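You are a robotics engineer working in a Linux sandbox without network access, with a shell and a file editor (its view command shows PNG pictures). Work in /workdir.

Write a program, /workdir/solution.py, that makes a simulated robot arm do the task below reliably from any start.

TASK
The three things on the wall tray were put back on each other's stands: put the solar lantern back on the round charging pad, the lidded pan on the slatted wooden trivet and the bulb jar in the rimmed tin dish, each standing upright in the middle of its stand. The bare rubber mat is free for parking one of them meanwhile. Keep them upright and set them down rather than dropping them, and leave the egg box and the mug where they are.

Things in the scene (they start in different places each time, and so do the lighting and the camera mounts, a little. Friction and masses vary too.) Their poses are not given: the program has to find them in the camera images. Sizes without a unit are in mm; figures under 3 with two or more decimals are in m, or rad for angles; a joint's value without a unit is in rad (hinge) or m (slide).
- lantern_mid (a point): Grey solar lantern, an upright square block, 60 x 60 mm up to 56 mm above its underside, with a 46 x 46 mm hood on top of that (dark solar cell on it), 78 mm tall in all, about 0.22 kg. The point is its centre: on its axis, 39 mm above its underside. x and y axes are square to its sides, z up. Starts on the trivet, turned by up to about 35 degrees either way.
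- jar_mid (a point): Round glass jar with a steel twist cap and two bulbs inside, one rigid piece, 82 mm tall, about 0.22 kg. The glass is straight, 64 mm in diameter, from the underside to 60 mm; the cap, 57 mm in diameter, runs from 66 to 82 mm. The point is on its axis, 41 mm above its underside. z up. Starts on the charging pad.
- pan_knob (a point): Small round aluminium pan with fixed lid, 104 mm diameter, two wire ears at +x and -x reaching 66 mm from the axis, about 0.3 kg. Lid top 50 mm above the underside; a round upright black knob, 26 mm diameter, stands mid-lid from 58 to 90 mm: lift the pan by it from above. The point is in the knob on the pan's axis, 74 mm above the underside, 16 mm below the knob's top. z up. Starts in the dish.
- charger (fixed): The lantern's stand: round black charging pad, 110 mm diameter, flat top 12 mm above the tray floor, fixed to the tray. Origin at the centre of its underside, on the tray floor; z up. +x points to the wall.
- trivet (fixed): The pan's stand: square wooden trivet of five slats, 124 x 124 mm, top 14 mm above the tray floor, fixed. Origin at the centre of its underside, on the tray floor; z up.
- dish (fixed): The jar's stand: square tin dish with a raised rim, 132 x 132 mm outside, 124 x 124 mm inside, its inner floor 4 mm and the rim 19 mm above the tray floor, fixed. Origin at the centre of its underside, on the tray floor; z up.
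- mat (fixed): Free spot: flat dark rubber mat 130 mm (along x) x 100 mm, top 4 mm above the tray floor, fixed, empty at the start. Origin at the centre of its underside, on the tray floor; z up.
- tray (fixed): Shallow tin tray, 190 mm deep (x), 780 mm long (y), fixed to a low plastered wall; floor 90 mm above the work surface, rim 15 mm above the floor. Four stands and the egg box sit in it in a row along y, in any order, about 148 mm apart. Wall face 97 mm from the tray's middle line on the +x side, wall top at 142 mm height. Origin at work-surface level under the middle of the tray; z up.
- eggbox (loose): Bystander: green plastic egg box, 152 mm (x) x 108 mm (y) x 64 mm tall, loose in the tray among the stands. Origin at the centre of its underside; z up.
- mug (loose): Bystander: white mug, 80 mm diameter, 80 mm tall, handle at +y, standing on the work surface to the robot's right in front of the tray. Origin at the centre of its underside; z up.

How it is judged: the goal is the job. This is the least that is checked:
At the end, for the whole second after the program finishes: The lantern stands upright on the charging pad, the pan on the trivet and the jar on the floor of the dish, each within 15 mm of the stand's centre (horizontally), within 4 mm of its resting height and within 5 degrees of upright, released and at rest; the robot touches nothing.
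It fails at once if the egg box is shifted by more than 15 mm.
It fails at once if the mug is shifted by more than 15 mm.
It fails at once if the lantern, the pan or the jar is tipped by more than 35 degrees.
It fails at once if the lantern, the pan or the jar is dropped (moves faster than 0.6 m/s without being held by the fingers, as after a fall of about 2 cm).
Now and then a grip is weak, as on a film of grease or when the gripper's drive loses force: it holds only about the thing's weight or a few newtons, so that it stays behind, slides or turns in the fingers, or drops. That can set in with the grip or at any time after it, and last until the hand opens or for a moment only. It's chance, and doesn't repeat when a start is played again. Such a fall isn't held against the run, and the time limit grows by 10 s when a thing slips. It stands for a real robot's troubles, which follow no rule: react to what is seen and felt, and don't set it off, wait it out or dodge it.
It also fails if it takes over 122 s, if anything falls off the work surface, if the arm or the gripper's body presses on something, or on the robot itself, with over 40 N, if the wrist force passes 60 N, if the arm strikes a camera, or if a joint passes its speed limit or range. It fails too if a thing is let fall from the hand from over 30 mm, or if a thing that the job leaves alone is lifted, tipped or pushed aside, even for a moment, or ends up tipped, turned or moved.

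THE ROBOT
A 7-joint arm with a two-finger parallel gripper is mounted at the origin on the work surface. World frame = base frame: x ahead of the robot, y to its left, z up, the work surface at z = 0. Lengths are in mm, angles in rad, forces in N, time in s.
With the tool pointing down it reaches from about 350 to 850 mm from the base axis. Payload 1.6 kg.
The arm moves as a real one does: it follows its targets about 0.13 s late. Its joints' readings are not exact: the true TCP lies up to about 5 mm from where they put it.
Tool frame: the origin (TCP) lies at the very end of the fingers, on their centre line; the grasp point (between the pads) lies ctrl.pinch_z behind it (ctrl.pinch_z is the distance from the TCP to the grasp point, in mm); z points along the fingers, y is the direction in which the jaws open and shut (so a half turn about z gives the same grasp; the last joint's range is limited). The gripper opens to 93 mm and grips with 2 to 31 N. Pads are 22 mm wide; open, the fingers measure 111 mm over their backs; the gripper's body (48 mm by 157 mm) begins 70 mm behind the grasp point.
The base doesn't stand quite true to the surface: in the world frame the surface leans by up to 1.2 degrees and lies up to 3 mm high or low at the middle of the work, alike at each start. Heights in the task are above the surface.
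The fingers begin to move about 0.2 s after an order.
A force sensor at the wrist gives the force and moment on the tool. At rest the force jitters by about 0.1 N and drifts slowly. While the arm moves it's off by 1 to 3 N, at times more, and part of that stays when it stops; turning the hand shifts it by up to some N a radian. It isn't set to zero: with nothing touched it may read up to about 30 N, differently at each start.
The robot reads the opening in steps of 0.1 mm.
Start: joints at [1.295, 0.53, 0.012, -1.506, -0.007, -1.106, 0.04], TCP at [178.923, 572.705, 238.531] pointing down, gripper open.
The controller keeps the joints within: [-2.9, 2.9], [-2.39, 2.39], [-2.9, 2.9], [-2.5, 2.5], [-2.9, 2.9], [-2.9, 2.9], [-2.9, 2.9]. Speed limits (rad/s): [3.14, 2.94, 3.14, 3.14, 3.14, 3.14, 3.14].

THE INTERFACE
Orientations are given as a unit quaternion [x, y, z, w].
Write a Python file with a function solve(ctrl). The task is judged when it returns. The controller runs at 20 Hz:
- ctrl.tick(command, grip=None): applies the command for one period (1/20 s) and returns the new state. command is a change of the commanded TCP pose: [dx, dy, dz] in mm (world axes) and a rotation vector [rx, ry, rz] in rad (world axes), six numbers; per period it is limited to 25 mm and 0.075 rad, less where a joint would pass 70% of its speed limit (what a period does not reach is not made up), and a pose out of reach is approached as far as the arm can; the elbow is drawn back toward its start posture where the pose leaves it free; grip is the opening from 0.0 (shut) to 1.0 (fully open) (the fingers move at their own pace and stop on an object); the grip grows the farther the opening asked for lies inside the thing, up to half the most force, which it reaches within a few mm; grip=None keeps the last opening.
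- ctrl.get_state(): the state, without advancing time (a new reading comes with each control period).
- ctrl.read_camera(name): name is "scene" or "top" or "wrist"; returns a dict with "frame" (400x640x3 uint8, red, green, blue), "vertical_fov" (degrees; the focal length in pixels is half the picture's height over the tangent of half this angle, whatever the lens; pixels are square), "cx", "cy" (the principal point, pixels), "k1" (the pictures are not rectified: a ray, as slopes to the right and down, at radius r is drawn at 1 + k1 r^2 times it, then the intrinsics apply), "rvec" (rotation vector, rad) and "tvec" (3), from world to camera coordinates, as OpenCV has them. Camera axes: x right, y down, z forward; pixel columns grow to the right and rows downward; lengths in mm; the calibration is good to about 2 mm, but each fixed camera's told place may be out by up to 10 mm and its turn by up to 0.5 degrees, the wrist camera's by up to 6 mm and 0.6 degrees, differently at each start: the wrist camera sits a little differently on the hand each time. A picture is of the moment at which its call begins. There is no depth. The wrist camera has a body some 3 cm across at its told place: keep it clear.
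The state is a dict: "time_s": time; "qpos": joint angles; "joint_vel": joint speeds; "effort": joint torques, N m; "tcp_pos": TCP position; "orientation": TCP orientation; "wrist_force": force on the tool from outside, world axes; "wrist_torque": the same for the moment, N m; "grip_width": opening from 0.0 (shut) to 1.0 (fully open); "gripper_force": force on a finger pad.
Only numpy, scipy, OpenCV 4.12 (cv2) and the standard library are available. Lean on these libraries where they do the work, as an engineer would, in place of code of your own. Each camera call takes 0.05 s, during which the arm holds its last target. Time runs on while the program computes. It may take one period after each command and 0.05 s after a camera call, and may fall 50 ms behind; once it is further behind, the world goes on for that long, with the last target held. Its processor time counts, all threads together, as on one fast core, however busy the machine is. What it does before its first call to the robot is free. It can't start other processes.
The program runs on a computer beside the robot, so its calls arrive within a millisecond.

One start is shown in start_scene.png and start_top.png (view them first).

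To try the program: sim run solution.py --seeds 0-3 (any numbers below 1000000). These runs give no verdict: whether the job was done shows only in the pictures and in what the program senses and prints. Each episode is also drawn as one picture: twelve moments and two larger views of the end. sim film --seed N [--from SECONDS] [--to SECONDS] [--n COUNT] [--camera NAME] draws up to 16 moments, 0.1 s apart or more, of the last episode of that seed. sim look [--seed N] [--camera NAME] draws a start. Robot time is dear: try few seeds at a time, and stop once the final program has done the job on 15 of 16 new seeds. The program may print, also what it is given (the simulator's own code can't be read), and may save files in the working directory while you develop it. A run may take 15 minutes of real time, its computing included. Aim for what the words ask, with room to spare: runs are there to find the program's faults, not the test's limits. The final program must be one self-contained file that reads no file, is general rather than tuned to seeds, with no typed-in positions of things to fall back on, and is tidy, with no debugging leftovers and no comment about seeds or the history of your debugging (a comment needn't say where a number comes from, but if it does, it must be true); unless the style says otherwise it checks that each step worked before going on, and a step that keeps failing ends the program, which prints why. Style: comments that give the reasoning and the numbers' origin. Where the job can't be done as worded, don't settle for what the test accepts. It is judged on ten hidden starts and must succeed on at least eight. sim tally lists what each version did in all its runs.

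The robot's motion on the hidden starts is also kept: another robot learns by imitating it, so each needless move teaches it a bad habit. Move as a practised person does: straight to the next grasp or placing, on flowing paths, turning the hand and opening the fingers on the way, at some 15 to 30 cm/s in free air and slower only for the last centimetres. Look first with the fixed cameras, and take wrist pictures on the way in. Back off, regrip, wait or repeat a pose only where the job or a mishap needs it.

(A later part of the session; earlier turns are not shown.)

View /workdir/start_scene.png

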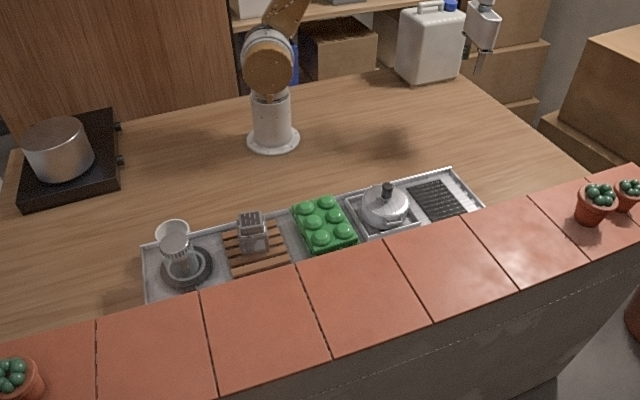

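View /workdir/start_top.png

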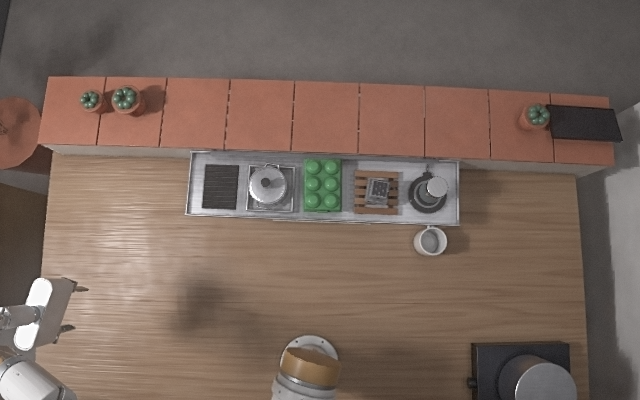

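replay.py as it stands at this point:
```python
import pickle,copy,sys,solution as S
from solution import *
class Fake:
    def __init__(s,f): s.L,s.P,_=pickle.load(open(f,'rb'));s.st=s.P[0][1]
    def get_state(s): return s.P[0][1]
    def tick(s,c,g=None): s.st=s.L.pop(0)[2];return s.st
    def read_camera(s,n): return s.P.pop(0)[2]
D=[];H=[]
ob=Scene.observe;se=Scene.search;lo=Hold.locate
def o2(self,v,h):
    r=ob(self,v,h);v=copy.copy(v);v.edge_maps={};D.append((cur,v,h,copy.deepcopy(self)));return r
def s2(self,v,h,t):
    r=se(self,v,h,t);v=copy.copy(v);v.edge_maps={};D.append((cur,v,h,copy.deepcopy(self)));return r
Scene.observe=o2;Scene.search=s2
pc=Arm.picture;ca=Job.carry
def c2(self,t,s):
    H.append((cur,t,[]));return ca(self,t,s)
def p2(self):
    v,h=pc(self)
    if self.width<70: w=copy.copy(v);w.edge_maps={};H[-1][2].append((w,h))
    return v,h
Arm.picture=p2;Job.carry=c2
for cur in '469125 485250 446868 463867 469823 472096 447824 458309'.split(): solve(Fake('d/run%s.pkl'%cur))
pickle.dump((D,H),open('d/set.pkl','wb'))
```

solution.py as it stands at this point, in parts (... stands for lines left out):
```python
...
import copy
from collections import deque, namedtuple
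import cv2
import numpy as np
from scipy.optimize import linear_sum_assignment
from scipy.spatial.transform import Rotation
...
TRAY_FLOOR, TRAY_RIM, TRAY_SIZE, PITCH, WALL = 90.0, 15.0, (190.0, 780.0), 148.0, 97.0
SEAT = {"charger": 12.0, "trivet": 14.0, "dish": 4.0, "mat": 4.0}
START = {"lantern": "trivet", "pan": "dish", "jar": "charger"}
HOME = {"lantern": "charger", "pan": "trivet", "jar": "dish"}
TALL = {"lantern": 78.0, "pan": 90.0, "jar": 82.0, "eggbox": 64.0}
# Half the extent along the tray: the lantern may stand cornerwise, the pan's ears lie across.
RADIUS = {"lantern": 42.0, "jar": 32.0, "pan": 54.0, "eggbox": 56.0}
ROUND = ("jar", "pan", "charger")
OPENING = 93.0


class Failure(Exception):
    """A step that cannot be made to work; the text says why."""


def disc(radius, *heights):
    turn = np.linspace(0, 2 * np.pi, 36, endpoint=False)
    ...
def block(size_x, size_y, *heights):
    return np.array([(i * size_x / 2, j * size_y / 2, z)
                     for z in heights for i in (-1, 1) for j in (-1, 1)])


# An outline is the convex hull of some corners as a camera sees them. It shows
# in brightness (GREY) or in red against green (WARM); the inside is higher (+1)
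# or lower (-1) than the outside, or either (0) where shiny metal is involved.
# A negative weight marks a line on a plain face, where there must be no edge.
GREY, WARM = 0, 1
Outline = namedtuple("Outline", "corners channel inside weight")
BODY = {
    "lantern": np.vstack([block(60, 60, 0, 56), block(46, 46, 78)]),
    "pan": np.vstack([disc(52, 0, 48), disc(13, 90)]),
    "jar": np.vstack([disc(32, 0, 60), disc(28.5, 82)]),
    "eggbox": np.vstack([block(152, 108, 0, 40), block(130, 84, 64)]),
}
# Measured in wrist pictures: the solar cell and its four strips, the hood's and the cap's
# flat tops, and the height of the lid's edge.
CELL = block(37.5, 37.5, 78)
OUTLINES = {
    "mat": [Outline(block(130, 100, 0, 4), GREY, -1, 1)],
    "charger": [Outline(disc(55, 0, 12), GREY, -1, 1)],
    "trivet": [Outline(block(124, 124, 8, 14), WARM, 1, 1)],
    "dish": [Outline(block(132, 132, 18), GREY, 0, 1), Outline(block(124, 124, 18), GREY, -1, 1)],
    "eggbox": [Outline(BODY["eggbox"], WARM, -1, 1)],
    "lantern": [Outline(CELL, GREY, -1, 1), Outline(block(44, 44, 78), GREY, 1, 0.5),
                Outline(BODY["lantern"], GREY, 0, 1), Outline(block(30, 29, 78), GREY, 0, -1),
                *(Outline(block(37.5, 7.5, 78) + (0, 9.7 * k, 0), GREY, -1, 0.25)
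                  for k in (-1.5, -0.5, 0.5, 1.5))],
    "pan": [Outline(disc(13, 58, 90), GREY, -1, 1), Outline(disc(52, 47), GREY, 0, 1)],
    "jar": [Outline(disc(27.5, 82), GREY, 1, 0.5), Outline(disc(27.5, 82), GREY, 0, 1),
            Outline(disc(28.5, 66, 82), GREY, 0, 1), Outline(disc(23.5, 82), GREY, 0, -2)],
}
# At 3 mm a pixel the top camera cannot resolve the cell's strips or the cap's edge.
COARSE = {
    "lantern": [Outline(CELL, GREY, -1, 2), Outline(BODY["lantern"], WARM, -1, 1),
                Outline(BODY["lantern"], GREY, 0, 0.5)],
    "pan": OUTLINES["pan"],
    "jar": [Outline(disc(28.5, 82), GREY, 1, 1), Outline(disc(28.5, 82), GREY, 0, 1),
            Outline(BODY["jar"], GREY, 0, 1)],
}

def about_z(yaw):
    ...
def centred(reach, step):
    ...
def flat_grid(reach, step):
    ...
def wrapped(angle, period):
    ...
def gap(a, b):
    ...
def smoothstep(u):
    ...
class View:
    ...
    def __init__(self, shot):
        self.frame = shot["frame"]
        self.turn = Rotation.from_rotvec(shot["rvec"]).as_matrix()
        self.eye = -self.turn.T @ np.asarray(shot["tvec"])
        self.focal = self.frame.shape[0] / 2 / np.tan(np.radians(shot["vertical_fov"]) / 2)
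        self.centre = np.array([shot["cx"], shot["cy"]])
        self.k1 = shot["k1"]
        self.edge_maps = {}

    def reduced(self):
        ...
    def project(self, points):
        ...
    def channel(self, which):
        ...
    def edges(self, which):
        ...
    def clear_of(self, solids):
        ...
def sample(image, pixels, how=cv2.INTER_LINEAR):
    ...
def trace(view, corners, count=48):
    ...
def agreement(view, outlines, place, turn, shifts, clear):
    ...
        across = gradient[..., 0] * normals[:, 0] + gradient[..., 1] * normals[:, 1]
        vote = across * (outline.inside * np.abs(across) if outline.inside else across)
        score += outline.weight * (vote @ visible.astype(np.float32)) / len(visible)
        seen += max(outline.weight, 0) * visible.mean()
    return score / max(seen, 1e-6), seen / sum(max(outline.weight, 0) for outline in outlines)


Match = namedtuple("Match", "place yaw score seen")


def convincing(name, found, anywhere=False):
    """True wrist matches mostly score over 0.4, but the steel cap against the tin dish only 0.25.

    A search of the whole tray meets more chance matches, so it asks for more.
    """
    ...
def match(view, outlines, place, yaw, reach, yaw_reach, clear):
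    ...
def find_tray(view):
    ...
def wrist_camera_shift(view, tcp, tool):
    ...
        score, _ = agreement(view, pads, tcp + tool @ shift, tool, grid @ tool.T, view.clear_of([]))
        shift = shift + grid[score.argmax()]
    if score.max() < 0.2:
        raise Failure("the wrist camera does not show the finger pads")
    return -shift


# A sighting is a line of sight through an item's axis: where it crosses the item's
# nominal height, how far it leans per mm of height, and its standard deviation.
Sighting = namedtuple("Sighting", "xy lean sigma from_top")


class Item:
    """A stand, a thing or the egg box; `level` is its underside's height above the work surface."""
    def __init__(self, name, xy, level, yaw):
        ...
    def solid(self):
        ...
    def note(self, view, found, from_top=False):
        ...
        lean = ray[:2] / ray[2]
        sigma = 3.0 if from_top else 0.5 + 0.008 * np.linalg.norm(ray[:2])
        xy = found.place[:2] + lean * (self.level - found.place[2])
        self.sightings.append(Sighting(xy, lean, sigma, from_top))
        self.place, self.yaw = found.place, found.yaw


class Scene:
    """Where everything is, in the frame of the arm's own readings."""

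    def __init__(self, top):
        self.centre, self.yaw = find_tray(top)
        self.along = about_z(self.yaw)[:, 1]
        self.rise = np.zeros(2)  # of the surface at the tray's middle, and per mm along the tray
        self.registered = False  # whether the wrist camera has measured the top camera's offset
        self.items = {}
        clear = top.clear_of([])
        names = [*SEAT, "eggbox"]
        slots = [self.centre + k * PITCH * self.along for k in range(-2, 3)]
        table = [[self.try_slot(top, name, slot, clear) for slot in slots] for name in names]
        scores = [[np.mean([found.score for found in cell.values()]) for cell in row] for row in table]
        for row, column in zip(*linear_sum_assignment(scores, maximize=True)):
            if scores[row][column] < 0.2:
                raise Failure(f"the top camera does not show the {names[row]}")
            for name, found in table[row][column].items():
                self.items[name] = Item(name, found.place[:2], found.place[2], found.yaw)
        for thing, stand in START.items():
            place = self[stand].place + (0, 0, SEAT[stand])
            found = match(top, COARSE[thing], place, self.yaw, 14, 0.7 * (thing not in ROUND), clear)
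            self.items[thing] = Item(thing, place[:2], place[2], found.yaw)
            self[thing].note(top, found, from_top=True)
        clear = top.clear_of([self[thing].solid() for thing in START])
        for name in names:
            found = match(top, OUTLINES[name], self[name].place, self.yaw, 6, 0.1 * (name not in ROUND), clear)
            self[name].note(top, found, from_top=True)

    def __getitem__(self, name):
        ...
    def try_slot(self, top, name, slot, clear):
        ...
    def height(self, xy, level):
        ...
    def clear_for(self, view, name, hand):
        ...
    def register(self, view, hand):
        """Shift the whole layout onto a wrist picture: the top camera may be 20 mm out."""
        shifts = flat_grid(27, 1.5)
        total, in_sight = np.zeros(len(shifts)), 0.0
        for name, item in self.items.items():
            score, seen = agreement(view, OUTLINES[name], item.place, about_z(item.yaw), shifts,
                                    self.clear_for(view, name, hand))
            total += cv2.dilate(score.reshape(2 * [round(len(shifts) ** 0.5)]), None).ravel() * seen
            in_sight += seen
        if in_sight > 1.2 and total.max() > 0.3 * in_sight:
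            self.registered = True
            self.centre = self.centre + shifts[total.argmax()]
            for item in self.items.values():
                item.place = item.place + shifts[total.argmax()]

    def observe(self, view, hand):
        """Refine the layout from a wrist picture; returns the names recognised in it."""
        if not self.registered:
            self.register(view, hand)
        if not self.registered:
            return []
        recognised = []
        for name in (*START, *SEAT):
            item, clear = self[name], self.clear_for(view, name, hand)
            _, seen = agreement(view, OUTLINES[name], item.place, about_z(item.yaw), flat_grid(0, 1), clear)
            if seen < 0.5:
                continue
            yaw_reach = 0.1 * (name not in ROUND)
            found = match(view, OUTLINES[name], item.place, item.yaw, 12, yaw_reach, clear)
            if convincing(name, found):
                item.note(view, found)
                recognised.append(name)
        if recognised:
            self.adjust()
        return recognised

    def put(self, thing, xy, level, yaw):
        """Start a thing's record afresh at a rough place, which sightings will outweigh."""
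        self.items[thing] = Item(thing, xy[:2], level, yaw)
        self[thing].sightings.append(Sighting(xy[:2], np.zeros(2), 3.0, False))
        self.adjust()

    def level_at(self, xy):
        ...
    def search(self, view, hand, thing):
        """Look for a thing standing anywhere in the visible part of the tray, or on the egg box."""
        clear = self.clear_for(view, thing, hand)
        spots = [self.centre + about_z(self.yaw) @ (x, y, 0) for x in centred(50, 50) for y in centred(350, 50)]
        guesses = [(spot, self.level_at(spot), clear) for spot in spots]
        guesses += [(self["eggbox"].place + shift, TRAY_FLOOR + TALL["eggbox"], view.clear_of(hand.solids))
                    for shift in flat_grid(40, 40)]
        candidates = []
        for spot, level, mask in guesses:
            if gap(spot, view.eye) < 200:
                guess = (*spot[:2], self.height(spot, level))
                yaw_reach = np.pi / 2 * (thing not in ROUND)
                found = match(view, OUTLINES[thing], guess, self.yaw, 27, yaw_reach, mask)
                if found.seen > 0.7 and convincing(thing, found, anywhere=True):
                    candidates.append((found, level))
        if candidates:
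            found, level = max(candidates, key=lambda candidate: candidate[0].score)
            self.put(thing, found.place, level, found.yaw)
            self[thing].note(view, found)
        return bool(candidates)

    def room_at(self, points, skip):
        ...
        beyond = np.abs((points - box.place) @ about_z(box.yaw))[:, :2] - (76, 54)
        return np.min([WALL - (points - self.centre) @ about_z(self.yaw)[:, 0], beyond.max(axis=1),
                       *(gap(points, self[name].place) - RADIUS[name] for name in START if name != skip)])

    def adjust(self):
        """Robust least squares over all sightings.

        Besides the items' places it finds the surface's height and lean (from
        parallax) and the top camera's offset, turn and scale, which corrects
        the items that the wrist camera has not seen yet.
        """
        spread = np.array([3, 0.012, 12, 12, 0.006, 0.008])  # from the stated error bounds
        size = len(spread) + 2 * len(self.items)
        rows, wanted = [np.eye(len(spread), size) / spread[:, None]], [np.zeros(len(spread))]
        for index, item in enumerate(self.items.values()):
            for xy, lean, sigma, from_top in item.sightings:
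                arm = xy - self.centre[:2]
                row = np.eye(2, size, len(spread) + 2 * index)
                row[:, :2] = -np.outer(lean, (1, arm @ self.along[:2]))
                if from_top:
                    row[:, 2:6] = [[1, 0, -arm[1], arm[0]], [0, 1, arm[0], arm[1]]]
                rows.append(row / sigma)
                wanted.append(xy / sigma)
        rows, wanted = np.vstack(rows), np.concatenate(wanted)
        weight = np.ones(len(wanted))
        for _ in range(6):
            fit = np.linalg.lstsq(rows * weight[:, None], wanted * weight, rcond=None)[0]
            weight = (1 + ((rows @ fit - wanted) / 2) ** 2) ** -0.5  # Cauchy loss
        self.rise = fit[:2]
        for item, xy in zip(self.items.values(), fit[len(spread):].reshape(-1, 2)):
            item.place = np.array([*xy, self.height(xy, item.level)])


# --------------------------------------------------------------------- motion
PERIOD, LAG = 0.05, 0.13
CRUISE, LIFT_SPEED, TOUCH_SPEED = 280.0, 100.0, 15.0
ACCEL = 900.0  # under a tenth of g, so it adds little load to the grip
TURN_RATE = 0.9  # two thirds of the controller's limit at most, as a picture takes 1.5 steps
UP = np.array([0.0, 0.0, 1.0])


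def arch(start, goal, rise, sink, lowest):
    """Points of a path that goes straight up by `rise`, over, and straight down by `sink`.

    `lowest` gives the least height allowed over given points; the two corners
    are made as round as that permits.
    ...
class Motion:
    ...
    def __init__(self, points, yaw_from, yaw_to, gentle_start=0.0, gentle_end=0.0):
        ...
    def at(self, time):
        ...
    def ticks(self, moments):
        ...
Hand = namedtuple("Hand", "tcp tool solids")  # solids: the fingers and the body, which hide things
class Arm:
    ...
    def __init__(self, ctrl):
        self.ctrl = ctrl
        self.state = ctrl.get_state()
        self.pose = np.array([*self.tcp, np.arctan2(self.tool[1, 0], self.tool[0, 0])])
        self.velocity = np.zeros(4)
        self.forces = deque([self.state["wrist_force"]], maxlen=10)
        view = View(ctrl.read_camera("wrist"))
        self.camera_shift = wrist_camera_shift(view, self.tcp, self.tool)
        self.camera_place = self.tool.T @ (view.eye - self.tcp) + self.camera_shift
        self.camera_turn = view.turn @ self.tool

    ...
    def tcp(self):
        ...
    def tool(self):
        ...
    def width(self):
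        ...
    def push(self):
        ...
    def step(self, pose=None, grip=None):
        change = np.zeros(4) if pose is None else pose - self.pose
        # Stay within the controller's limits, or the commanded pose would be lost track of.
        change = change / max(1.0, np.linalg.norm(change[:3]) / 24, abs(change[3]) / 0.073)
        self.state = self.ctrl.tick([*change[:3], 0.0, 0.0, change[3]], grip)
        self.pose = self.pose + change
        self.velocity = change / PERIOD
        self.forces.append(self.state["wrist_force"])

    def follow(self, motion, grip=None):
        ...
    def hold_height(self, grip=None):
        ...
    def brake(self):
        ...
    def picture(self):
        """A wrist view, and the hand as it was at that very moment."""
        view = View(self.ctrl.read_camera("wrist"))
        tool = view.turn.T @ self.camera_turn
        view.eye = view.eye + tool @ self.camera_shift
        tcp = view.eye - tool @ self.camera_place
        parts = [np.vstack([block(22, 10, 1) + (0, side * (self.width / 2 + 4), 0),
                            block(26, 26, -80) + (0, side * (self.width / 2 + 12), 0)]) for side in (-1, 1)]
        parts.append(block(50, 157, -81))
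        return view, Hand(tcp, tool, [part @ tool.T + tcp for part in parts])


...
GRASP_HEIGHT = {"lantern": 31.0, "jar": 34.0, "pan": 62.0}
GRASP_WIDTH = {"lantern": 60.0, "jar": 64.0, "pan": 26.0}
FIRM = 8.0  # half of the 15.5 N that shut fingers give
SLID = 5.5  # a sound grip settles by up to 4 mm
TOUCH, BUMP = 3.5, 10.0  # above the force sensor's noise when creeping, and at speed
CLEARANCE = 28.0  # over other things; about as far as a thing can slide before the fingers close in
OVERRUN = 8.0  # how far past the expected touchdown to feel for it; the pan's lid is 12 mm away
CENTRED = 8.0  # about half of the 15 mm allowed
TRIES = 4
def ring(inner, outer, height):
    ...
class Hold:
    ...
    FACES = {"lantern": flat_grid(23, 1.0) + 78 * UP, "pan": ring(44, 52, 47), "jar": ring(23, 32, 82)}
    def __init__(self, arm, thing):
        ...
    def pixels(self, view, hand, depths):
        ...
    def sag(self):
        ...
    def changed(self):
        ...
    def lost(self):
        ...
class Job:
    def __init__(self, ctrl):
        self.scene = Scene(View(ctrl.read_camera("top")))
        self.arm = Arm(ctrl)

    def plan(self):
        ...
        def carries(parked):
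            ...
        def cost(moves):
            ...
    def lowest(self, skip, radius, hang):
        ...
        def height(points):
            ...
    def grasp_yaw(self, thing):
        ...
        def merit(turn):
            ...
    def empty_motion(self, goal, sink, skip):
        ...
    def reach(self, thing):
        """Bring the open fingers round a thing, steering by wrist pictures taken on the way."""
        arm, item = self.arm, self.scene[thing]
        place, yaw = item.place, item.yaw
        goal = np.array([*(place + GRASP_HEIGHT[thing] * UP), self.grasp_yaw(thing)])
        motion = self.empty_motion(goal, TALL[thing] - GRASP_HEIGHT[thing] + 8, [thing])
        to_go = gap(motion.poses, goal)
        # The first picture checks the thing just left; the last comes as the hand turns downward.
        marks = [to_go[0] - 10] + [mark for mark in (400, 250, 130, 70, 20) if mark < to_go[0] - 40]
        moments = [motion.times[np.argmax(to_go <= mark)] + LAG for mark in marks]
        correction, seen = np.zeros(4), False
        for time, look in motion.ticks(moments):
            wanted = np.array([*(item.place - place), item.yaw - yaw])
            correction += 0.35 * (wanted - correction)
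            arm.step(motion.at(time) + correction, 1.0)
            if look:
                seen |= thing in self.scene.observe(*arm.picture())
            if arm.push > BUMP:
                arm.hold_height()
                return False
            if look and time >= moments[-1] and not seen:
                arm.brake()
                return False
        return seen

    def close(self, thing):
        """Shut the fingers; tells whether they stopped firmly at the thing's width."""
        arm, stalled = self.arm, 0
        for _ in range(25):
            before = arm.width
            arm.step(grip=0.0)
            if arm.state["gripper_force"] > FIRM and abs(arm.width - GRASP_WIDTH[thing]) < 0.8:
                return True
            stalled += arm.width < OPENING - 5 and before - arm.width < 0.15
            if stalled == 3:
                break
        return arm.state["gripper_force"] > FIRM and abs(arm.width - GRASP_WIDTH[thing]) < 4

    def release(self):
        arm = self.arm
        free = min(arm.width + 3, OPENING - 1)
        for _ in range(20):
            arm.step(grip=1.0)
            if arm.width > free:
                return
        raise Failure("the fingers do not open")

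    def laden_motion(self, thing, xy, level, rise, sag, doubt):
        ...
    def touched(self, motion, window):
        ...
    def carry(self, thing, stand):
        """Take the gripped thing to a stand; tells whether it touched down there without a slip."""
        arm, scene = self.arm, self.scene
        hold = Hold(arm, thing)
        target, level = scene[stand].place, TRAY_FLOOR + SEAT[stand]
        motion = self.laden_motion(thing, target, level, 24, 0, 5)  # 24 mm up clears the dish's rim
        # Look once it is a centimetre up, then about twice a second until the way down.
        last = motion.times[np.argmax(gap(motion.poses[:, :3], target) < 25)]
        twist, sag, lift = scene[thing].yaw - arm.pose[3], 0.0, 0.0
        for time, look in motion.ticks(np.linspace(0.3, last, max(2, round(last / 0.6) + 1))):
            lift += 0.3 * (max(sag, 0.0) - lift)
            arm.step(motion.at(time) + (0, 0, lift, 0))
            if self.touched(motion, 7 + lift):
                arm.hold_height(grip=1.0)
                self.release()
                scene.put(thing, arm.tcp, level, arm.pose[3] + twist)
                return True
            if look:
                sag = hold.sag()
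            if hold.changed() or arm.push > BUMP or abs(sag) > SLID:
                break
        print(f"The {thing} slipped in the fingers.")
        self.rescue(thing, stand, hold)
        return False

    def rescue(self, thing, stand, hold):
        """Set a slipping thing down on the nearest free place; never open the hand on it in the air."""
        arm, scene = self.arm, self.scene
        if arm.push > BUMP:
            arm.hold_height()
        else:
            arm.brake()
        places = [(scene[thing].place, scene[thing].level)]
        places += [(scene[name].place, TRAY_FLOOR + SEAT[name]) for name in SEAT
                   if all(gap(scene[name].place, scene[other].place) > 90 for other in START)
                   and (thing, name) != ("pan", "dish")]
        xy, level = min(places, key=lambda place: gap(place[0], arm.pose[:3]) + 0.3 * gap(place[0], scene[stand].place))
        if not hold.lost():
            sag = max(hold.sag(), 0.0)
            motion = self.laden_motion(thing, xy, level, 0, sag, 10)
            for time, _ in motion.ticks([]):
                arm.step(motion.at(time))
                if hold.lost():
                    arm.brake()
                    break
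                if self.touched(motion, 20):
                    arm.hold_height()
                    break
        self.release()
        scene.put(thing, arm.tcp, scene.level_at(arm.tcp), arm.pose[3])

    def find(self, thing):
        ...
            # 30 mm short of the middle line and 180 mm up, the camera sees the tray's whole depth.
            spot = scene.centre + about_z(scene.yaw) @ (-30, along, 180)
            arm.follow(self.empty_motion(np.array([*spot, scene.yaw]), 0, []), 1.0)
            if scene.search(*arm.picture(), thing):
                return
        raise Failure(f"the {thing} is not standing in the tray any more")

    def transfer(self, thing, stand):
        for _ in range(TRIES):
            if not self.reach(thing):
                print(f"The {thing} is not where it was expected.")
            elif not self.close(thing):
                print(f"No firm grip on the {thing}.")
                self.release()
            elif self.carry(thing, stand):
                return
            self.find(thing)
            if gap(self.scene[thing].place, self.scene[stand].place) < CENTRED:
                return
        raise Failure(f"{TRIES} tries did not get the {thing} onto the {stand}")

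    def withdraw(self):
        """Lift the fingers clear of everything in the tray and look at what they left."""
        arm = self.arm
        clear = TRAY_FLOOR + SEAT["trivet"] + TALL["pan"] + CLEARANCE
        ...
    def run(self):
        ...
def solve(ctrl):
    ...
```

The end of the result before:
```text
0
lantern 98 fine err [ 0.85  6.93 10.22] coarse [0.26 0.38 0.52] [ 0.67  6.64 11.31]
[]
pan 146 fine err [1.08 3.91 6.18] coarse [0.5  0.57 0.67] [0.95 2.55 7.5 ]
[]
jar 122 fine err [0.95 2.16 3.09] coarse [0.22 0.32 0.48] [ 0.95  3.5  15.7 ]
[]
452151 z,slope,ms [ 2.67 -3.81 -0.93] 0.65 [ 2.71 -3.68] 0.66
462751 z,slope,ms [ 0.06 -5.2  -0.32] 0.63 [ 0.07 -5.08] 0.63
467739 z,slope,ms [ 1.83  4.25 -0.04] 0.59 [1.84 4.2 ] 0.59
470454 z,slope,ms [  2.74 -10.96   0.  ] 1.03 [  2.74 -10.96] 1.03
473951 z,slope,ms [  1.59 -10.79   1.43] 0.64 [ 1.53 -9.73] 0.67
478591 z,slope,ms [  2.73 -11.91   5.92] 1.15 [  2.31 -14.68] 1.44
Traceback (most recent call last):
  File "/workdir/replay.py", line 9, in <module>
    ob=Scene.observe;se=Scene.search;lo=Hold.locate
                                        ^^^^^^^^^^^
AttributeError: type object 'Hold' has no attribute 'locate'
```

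```bash
cd /workdir; sed -i 's/;lo=Hold.locate//' replay.py; python3 replay.py | grep -c Done; python3 t8.py
python3 - <<'E'
import pickle,glob,numpy as np
for f in glob.glob('d/run*'):
    L,P,E=pickle.load(open(f,'rb'));at=lambda e:[s for c,g,s in L if s['time_s']<=float(e.split()[0])+.006][-1]['tcp_pos']
    seat={'lantern':14,'pan':4,'jar':12};S={'charger':12,'trivet':14,'dish':4,'mat':4}
    for e in E:
        if ' close' in e:a=at(e)
        if ' touch' in e:b=at(e)
        if ' carry' in e and 'True' in e and any('touch' in x for x in E):
            t,s=e.split("'")[1::2];print(t,s,np.round(b-a)[:2],round(b[2]-a[2]-S[s]+seat[t],1),end=' | ');seat[t]=S[s]
E
```

```text
8
lantern 141 fine err [ 0.42  3.6  10.22] coarse [0.26 0.39 0.53] [ 0.67  3.61 11.31]
[[0.59 0.5  0.54 0.43 0.55 0.53 0.59 0.47 0.46 0.34 0.35 0.37 0.36 0.3 ]
 [3.01 1.5  1.53 0.9  1.82 1.82 1.75 7.82 7.55 3.61 1.5  6.36 3.95 4.3 ]
 [2.85 1.43 1.43 0.   0.   1.43 0.   8.55 8.55 0.   1.42 0.   1.42 0.  ]
 [0.83 1.   0.77 0.96 1.   0.91 1.   1.   1.   0.84 1.   1.   0.76 1.  ]]
pan 164 fine err [1.08 3.71 6.18] coarse [0.41 0.5  0.63] [1.22 2.68 7.5 ]
[[0.47 0.44 0.44 0.41 0.43 0.52 0.42]
 [3.31 0.85 1.34 1.08 2.1  1.34 0.85]
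 [0.   0.   0.   0.   0.   0.   0.  ]
 [1.   0.9  0.81 0.77 0.76 0.78 0.95]]
jar 148 fine err [ 0.67  2.27 11.04] coarse [0.19 0.32 0.46] [ 1.24  3.28 15.7 ]
[[0.19 0.4  0.34 0.38 0.21]
 [3.06 1.53 1.53 0.95 6.07]
 [0.   0.   0.   0.   0.  ]
 [1.   0.82 0.78 1.   0.78]]
446868 z,slope,ms [2.18 0.05 0.85] 1.09 [2.17 0.61] 1.1
447824 z,slope,ms [  2.56 -10.33   1.26] 0.9 [  2.56 -11.51] 0.92
452151 z,slope,ms [ 2.67 -3.81 -0.93] 0.65 [ 2.71 -3.68] 0.66
458309 z,slope,ms [-0.92  1.6  10.72] 1.14 [ 0.7  -0.89] 1.85
462751 z,slope,ms [ 0.06 -5.2  -0.32] 0.63 [ 0.07 -5.08] 0.63
463867 z,slope,ms [ 3.12 -3.61  8.86] 0.71 [ 2.5  -9.33] 1.35
467739 z,slope,ms [ 1.83  4.25 -0.04] 0.59 [1.84 4.2 ] 0.59
469125 z,slope,ms [ 1.45 -7.61  4.28] 1.08 [ 1.01 -5.86] 1.28
469823 z,slope,ms [-0.49 -3.75  0.42] 1.25 [-0.49 -4.21] 1.25
470454 z,slope,ms [  2.74 -10.96   0.  ] 1.03 [  2.74 -10.96] 1.03
472096 z,slope,ms [ 0.17  9.34 -0.11] 0.66 [0.18 9.31] 0.66
473951 z,slope,ms [  1.59 -10.79   1.43] 0.64 [ 1.53 -9.73] 0.67
478591 z,slope,ms [  2.73 -11.91   5.92] 1.15 [  2.31 -14.68] 1.44
485250 z,slope,ms [1.34 1.72 4.16] 0.48 [1.4  0.64] 0.8
lantern mat [  -0. -156.] -0.5 | pan trivet [ 23. 291.] 1.5 | jar dish [ 36. 293.] 1.8 | lantern charger [ -53. -447.] -2.8 | pan mat [  3. 152.] 0.6 | jar dish [-21. 287.] 0.7 | lantern charger [  -3. -150.] -0.7 | pan trivet [  17. -301.] -1.1 | jar mat [ 13. 297.] 1.3 | lantern charger [  -4. -159.] -0.8 | pan trivet [ 43. 450.] 2.4 | jar dish [ -37. -595.] -3.1 | pan mat [  11. -149.] -0.4 | jar dish [   9. -146.] -0.4 | lantern charger [-37. 598.] 1.6 | lantern mat [ -16. -297.] -1.3 | pan trivet [ 13. 150.] 0.7 | jar dish [ 17. 302.] 1.4 | lantern charger [  -6. -155.] -0.8 | lantern mat [  22. -146.] -0.2 | pan trivet [-51. 590.] 1.3 | jar dish [  24. -297.] -0.8 | lantern charger [   9. -153.] -0.5 | pan mat [ -21. -145.] -0.9 | jar dish [ 52. 432.] 2.6 | lantern charger [ -17. -143.] -0.8 | pan trivet [ -12. -141.] -0.8 | pan mat [  -6. -150.]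 -0.8 | jar dish [   0. -144.] -0.6 | lantern charger [ 28. 437.] 2.3 | pan trivet [ -14. -145.] -0.9 |
```

```bash
cd /workdir; python3 - <<'E'
s=open('solution.py').read()
def rep(a,b):
    global s
    assert a in s,a
    s=s.replace(a,b)
def cut(a,b,new):
    global s
    i=s.index(a);j=s.index(b,i);s=s[:i]+new+s[j:]
rep("# At 3 mm a pixel the top camera cannot resolve the cell's strips or the cap's edge.\nCOARSE = {\n","# The top camera (3 mm a pixel) and blurred wrist pictures show neither the strips nor the cap's edge.\nCOARSE = {\n    **OUTLINES,\n")
rep('    "pan": OUTLINES["pan"],\n','')
rep("        self.edge_maps = {}\n","        self.velocity = np.zeros(3)\n        self.edge_maps = {}\n")
cut("# A sighting is a line","class Scene:",'''# A sighting is a line of sight through an item's axis: where it crosses the item's nominal
# height, how far that moves per mm of height and per s of picture delay, and how sure it is.
Sighting = namedtuple("Sighting", "xy yaw lean drift sigma from_top")


class Item:
    """A stand, a thing or the egg box; `level` is its underside's height above the work surface."""

    def __init__(self, name, xy, level, yaw):
        self.name, self.level, self.yaw = name, level, yaw
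        self.place = np.array([*xy, level], float)
        self.sightings = []
        self.sighted = False  # by the wrist camera, since it last moved

    def solid(self):
        return BODY[self.name] @ about_z(self.yaw).T + self.place

    def note(self, view, found, sigma, from_top=False):
        ray = found.place + 0.8 * TALL.get(self.name, 10.0) * UP - view.eye  # the outlines lie near the top
        lean = ray[:2] / ray[2]
        xy = found.place[:2] + lean * (self.level - found.place[2])
        drift = view.velocity[:2] - lean * view.velocity[2]
        sigma = sigma * (0.5 + 2 * np.linalg.norm(lean))  # slanting views are the less sure
        self.sightings.append(Sighting(xy, found.yaw, lean, drift, sigma, from_top))
        self.place = found.place
        self.yaw = np.median([sighting.yaw for sighting in self.sightings])
        self.sighted |= not from_top


''')
rep("note(top, found, from_top=True)","note(top, found, 2.5, from_top=True)")
rep("        self.items = {}\n","        self.items = {}\n        self.steps = []  # (way along the tray, change of the surface's height) felt in each carry\n")
rep("""agreement(view, OUTLINES[name], item.place, about_z(item.yaw), shifts,""","""agreement(view, COARSE[name], item.place, about_z(item.yaw), shifts,""")
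cut("    def observe(self","    def put(",'''    def look_at(self, view, hand, name, outlines):
        """The match near where the item should be; it scores nothing if the item is mostly hidden."""
        item, clear = self[name], self.clear_for(view, name, hand)
        _, seen = agreement(view, outlines, item.place, about_z(item.yaw), np.zeros((1, 3)), clear)
        if seen < 0.55:
            return Match(item.place, item.yaw, 0.0, seen)
        return match(view, outlines, item.place, item.yaw, 12, 0.1 * (name not in ROUND), clear)

    def observe(self, view, hand):
        """Refine the layout from a wrist picture."""
        coarse = view.reduced()
        if not self.registered:
            self.register(coarse, hand)
        if not self.registered:
            return
        for name in (*START, *SEAT):
            found = self.look_at(view, hand, name, OUTLINES[name])
            if convincing(name, found):
                self[name].note(view, found, 1.0)
            elif (found := self.look_at(coarse, hand, name, COARSE[name])).score > 0.33:
                self[name].note(coarse, found, 2.0)
        self.registered = any(item.sighted for item in self.items.values())
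        self.adjust()

''')
rep('''            self.centre = self.centre + shifts[total.argmax()]
''','')
rep("Sighting(xy[:2], np.zeros(2), 3.0, False)","Sighting(xy[:2], yaw, np.zeros(2), np.zeros(2), 3.0, False)")
rep('"""Start a thing\'s record afresh at a rough place, which sightings will outweigh."""','"""Start a thing\'s record afresh at a place that later sightings will outweigh."""')
rep("        for spot, level, mask in guesses:\n","        for spot, level, mask in sorted(guesses, key=lambda guess: gap(guess[0], self[thing].place)):\n")
rep("                    candidates.append((found, level))\n","                    candidates.append((found, level))\n                    if found.score > CERTAIN:\n                        break\n")
rep("self[thing].note(view, found)\n","self[thing].note(view, found, 1.0)\n            self.observe(view, hand)\n")
rep('"place yaw score seen")\n','"place yaw score seen")\nCERTAIN = 0.5  # well above the best chance matches, which reach about 0.4')
rep('CERTAIN = 0.5  # well above the best chance matches, which reach about 0.4','CERTAIN = 0.5  # well above the best chance matches, which reach about 0.4\n')
cut("        Besides the items' places","        rows, wanted = np.vstack",'''        Besides the items' places it finds the surface's height and lean (from
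        parallax and touch), how far blurred pictures trail their told pose, and
        the top camera's offset, turn and scale, which corrects the items that
        the wrist camera has not seen yet.
        """
        # Likely sizes of these unknowns: from the stated error bounds, and a measured 0 to 11 ms.
        spread = np.array([3, 0.007, 0.007, 12, 12, 0.006, 0.008])
        size = len(spread) + 2 * len(self.items)
        rows, wanted = [np.eye(len(spread), size) / spread[:, None]], [np.zeros(len(spread))]
        for way, step in self.steps:
            rows.append(np.eye(1, size, 1) * way / 0.5)  # a touchdown is good to half a mm
            wanted.append([step / 0.5])
        for index, item in enumerate(self.items.values()):
            for xy, _, lean, drift, sigma, from_top in item.sightings:
                lever = xy - self.centre[:2]
                row = np.eye(2, size, len(spread) + 2 * index)
                row[:, :3] = np.c_[lean, lean * (lever @ self.along[:2]), drift]
                if from_top:
                    row[:, 3:7] = [[1, 0, -lever[1], lever[0]], [0, 1, lever[0], lever[1]]]
                rows.append(row / sigma)
                wanted.append(xy / sigma)
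''')
rep("        self.rise = fit[:2]\n","        self.rise = fit[:2]\n        self.centre = self.centre_from_top - (*fit[3:5], 0)\n")
rep("        self.along = about_z","        self.centre_from_top = self.centre\n        self.along = about_z")
rep("UP = np.array([0.0, 0.0, 1.0])\n","");rep("OPENING = 93.0\n","OPENING = 93.0\nUP = np.array([0.0, 0.0, 1.0])\n")
rep("        self.state = self.ctrl.tick([*change[:3], 0.0, 0.0, change[3]], grip)\n","""        before, self.state = self.state, self.ctrl.tick([*change[:3], 0.0, 0.0, change[3]], grip)
        self.tcp_velocity = (self.tcp - before["tcp_pos"]) / max(self.state["time_s"] - before["time_s"], PERIOD)
""")
rep("        self.velocity = np.zeros(4)\n","        self.velocity, self.tcp_velocity = np.zeros(4), np.zeros(3)  # commanded, measured\n")
rep("        view.eye = view.eye + tool @ self.camera_shift\n","        view.eye, view.velocity = view.eye + tool @ self.camera_shift, self.tcp_velocity\n")
cut("        # The first picture checks","    def close(",'''        # The first picture checks the thing just left; the last comes as the hand starts down.
        marks = [to_go[0] - 10] + [mark for mark in (400, 250, 130, 50, 10) if mark < to_go[0] - 40]
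        moments = [motion.times[np.argmax(to_go <= mark)] + LAG for mark in marks if mark > 0]
        correction = np.zeros(4)
        for time, look in motion.ticks(moments):
            wanted = np.array([*(item.place - place), item.yaw - yaw])
            correction += 0.35 * (wanted - correction)
            arm.step(motion.at(time) + correction, 1.0)
            if look:
                self.scene.observe(*arm.picture())
            if arm.push > BUMP:
                arm.hold_height()
                return False
            if look and time >= moments[-1] and not item.sighted:
                arm.brake()
                return False
        return item.sighted

''')
rep('''    def release(self):
        arm = self.arm
        free = min(arm.width + 3, OPENING - 1)''','''    def release(self, by=3.0):
        """Open the fingers, waiting only until they have parted by so much."""
        arm = self.arm
        free = min(arm.width + by, OPENING - 5)''')
rep("        twist, sag, lift = ","        source = arm.tcp - scene[thing].level * UP\n        twist, sag, lift = ")
rep("scene[thing].yaw - arm.pose[3], 0.0, 0.0\n","scene[thing].yaw - arm.pose[3], 0.0, 0.0\n")
rep("        motion = self.laden_motion(thing, target, level, 24, 0, 5)  # 24 mm up clears the dish's rim\n","        doubt = 3 + 0.008 * gap(target, arm.tcp)  # the surface's lean is only roughly known\n        motion = self.laden_motion(thing, target, level, 24, 0, doubt)  # 24 mm up clears the dish's rim\n")
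rep("self.touched(motion, 7 + lift)","self.touched(motion, doubt + lift + 3)")
rep("                scene.put(thing, arm.tcp, level, arm.pose[3] + twist)","""                way = arm.tcp - level * UP - source
                if not self.mishaps and abs(way[2]) < 0.021 * gap(arm.tcp, source):  # 1.2 degrees at most
                    scene.steps.append((way @ scene.along, way[2] - sag))
                scene.put(thing, arm.tcp, level, arm.pose[3] + twist)""")
rep("        self.arm = Arm(ctrl)\n","        self.arm = Arm(ctrl)\n        self.mishaps = 0\n")
rep("        self.release()\n        scene.put(thing, arm.tcp, scene.level_at(arm.tcp), arm.pose[3])\n",'''        if hold.lost():  # its fall may have knocked the others
            for other in START:
                scene.put(other, scene[other].place, scene[other].level, scene[other].yaw)
        scene.put(thing, arm.tcp, scene.level_at(arm.tcp), arm.pose[3])

    def still_at_hand(self, thing):
        """Open the hand and see whether the thing stands right there, ready to be gripped again."""
        self.release(OPENING)
        view, hand = self.arm.picture()
        found = self.scene.look_at(view, hand, thing, OUTLINES[thing])
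        if not convincing(thing, found, anywhere=True):
            return False
        self.scene[thing].note(view, found, 1.0)
        self.scene.adjust()
        return True
''')
cut("    def transfer(","            if gap(self.scene[thing]",'''    def transfer(self, thing, stand):
        for _ in range(TRIES):
            reached = self.reach(thing)
            if not reached:
                print(f"The {thing} is not where it was expected.")
            elif not self.close(thing):
                print(f"No firm grip on the {thing}.")
            elif self.carry(thing, stand):
                return
            self.mishaps += 1
            if not (reached and self.still_at_hand(thing)):
                self.find(thing)
''')
open('solution.py','w').write(s)
E
sed -i "s/'rescue')/'rescue','still_at_hand')/" tail.py; cat solution.py tail.py > dev.py; sim run dev.py --seeds 15-22 | grep -v drawn
```

```text
seed 15: ran (22.79 s, 0.09 s of it while the program computed)
  peaks (forces smoothed over 0.04 s; joint_speed as a share of its limit): {'wrist_N': 19.0, 'joint_speed': 0.2}
  printed:
    Done. Off centre: lantern 1.3 mm, pan 1.2 mm, jar 0.4 mm
    rise [-0.7  5.4] {'lantern': (array([1.3, 0.4]), 2), 'pan': (array([-0.3, -1.1]), 5), 'jar': (array([ 0.3, -0.3]), 2)}
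    4.74 touch 0.6 11N | 9.39 touch 1.8 13N | 15.34 touch 2.2 19N | 20.54 touch 0.7 18N
    d/run458309.pkl
seed 16: ran (23.22 s, 0.17 s of it while the program computed)
  peaks (forces smoothed over 0.04 s; joint_speed as a share of its limit): {'wrist_N': 23.31, 'joint_speed': 0.23}
  printed:
    Done. Off centre: lantern 0.2 mm, pan 0.4 mm, jar 1.4 mm
    rise [0.6 4.3] {'lantern': (array([ 0.2, -0. ]), 2), 'pan': (array([ 0.2, -0.3]), 4), 'jar': (array([-1.2,  0.7]), 4)}
    5.92 touch 0.1 30N | 9.72 touch 0.9 14N | 16.32 touch 1.8 18N | 20.92 touch 1.4 21N
    d/run478175.pkl
seed 17: ran (23.17 s, 0.12 s of it while the program computed)
  peaks (forces smoothed over 0.04 s; joint_speed as a share of its limit): {'wrist_N': 18.81, 'joint_speed': 0.19}
  printed:
    Done. Off centre: lantern 0.7 mm, pan 0.5 mm, jar 1.1 mm
    rise [0.8 4.3] {'lantern': (array([ 0.7, -0. ]), 2), 'pan': (array([-0.3, -0.4]), 3), 'jar': (array([ 0.8, -0.8]), 4)}
    6.22 touch -1.0 13N | 10.97 touch 1.0 21N | 17.12 touch 1.4 30N | 20.93 touch 1.0 22N
    d/run452250.pkl
seed 18: ran (28.26 s, 0.11 s of it while the program computed)
  peaks (forces smoothed over 0.04 s; joint_speed as a share of its limit): {'wrist_N': 18.54, 'joint_speed': 0.21}
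  printed:
    The pan slipped in the fingers.
    The jar slipped in the fingers.
    Done. Off centre: lantern 0.4 mm, pan 1.6 mm, jar 1.4 mm
    rise [0.4 4.9] {'lantern': (array([ 0.3, -0.3]), 4), 'pan': (array([-1.5, -0.4]), 3), 'jar': (array([-0.6,  1.3]), 3)}
    6.56 touch -1.4 13N | 11.96 touch 0.8 22N | 15.01 sag [] -> 10.0 | 15.16 rescue [pan, trivet] -> None | 15.16 carry [pan, trivet] -> False | 19.91 touch 0.8 11N | 23.86 sag [] -> 1.0 | 24.41 sag [] -> 18.0 | 24.71 sag [] -> 17.0 | 25.86 touch 0.9 4N | 25.91 rescue [jar, dish] -> None | 25.91 carry [jar, dish] -> False
    d/run449708.pkl
seed 19: ran (25.5 s, 0.1 s of it while the program computed)
  peaks (forces smoothed over 0.04 s; joint_speed as a share of its limit): {'wrist_N': 18.11, 'joint_speed': 0.21}
  printed:
    The pan slipped in the fingers.
    Done. Off centre: lantern 1.4 mm, pan 0.6 mm, jar 1.1 mm
    rise [-0.  -2.3] {'lantern': (array([-0.8, -1.1]), 2), 'pan': (array([-0.6, -0.1]), 2), 'jar': (array([-1. , -0.5]), 4)}
    3.65 sag [] -> 22.0 | 3.80 rescue [pan, mat] -> None | 3.80 carry [pan, mat] -> False | 7.15 touch -0.8 21N | 11.40 touch -0.4 17N | 17.95 touch 6.0 13N | 23.40 touch -2.7 18N
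    d/run484320.pkl
seed 20: ran (21.45 s, 0.1 s of it while the program computed)
  peaks (forces smoothed over 0.04 s; joint_speed as a share of its limit): {'wrist_N': 20.31, 'joint_speed': 0.21}
  printed:
    Done. Off centre: lantern 0.9 mm, pan 0.1 mm, jar 1.1 mm
    rise [2.2 3.3] {'lantern': (array([0.3, 0.8]), 2), 'pan': (array([-0.1, -0. ]), 5), 'jar': (array([-1. , -0.4]), 4)}
    6.00 touch 0.6 21N | 9.85 touch 0.8 22N | 15.40 touch 2.0 20N | 19.20 touch 0.9 15N
    d/run457407.pkl
seed 21: ran (21.97 s, 0.17 s of it while the program computed)
  peaks (forces smoothed over 0.04 s; joint_speed as a share of its limit): {'wrist_N': 20.88, 'joint_speed': 0.21}
  printed:
    Done. Off centre: lantern 1.3 mm, pan 0.6 mm, jar 1.2 mm
    rise [2.1 4.6] {'lantern': (array([ 1.3, -0. ]), 9), 'pan': (array([-0.5, -0.1]), 4), 'jar': (array([ 1.1, -0.3]), 2)}
    5.37 touch 0.3 20N | 9.62 touch 1.0 14N | 15.52 touch 1.1 22N | 19.67 touch 1.5 5N
    d/run490335.pkl
seed 22: ran (26.65 s, 0.1 s of it while the program computed)
  peaks (forces smoothed over 0.04 s; joint_speed as a share of its limit): {'wrist_N': 18.66, 'joint_speed': 0.26}
  printed:
    The lantern slipped in the fingers.
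    Done. Off centre: lantern 1.6 mm, pan 0.6 mm, jar 1.2 mm
    rise [0.8 3.1] {'lantern': (array([ 1.5, -0.4]), 2), 'pan': (array([0.5, 0.3]), 8), 'jar': (array([-1.1, -0.5]), 4)}
    5.00 touch 1.2 6N | 9.40 touch 0.1 16N | 16.15 touch 2.9 22N | 19.30 sag [] -> 10.0 | 19.50 sag [] -> 32.0 | 20.55 touch -5.7 10N | 20.60 rescue [lantern, charger] -> None | 20.60 carry [lantern, charger] -> False | 24.40 touch -0.1 13N
    d/run466175.pkl
8 run
```

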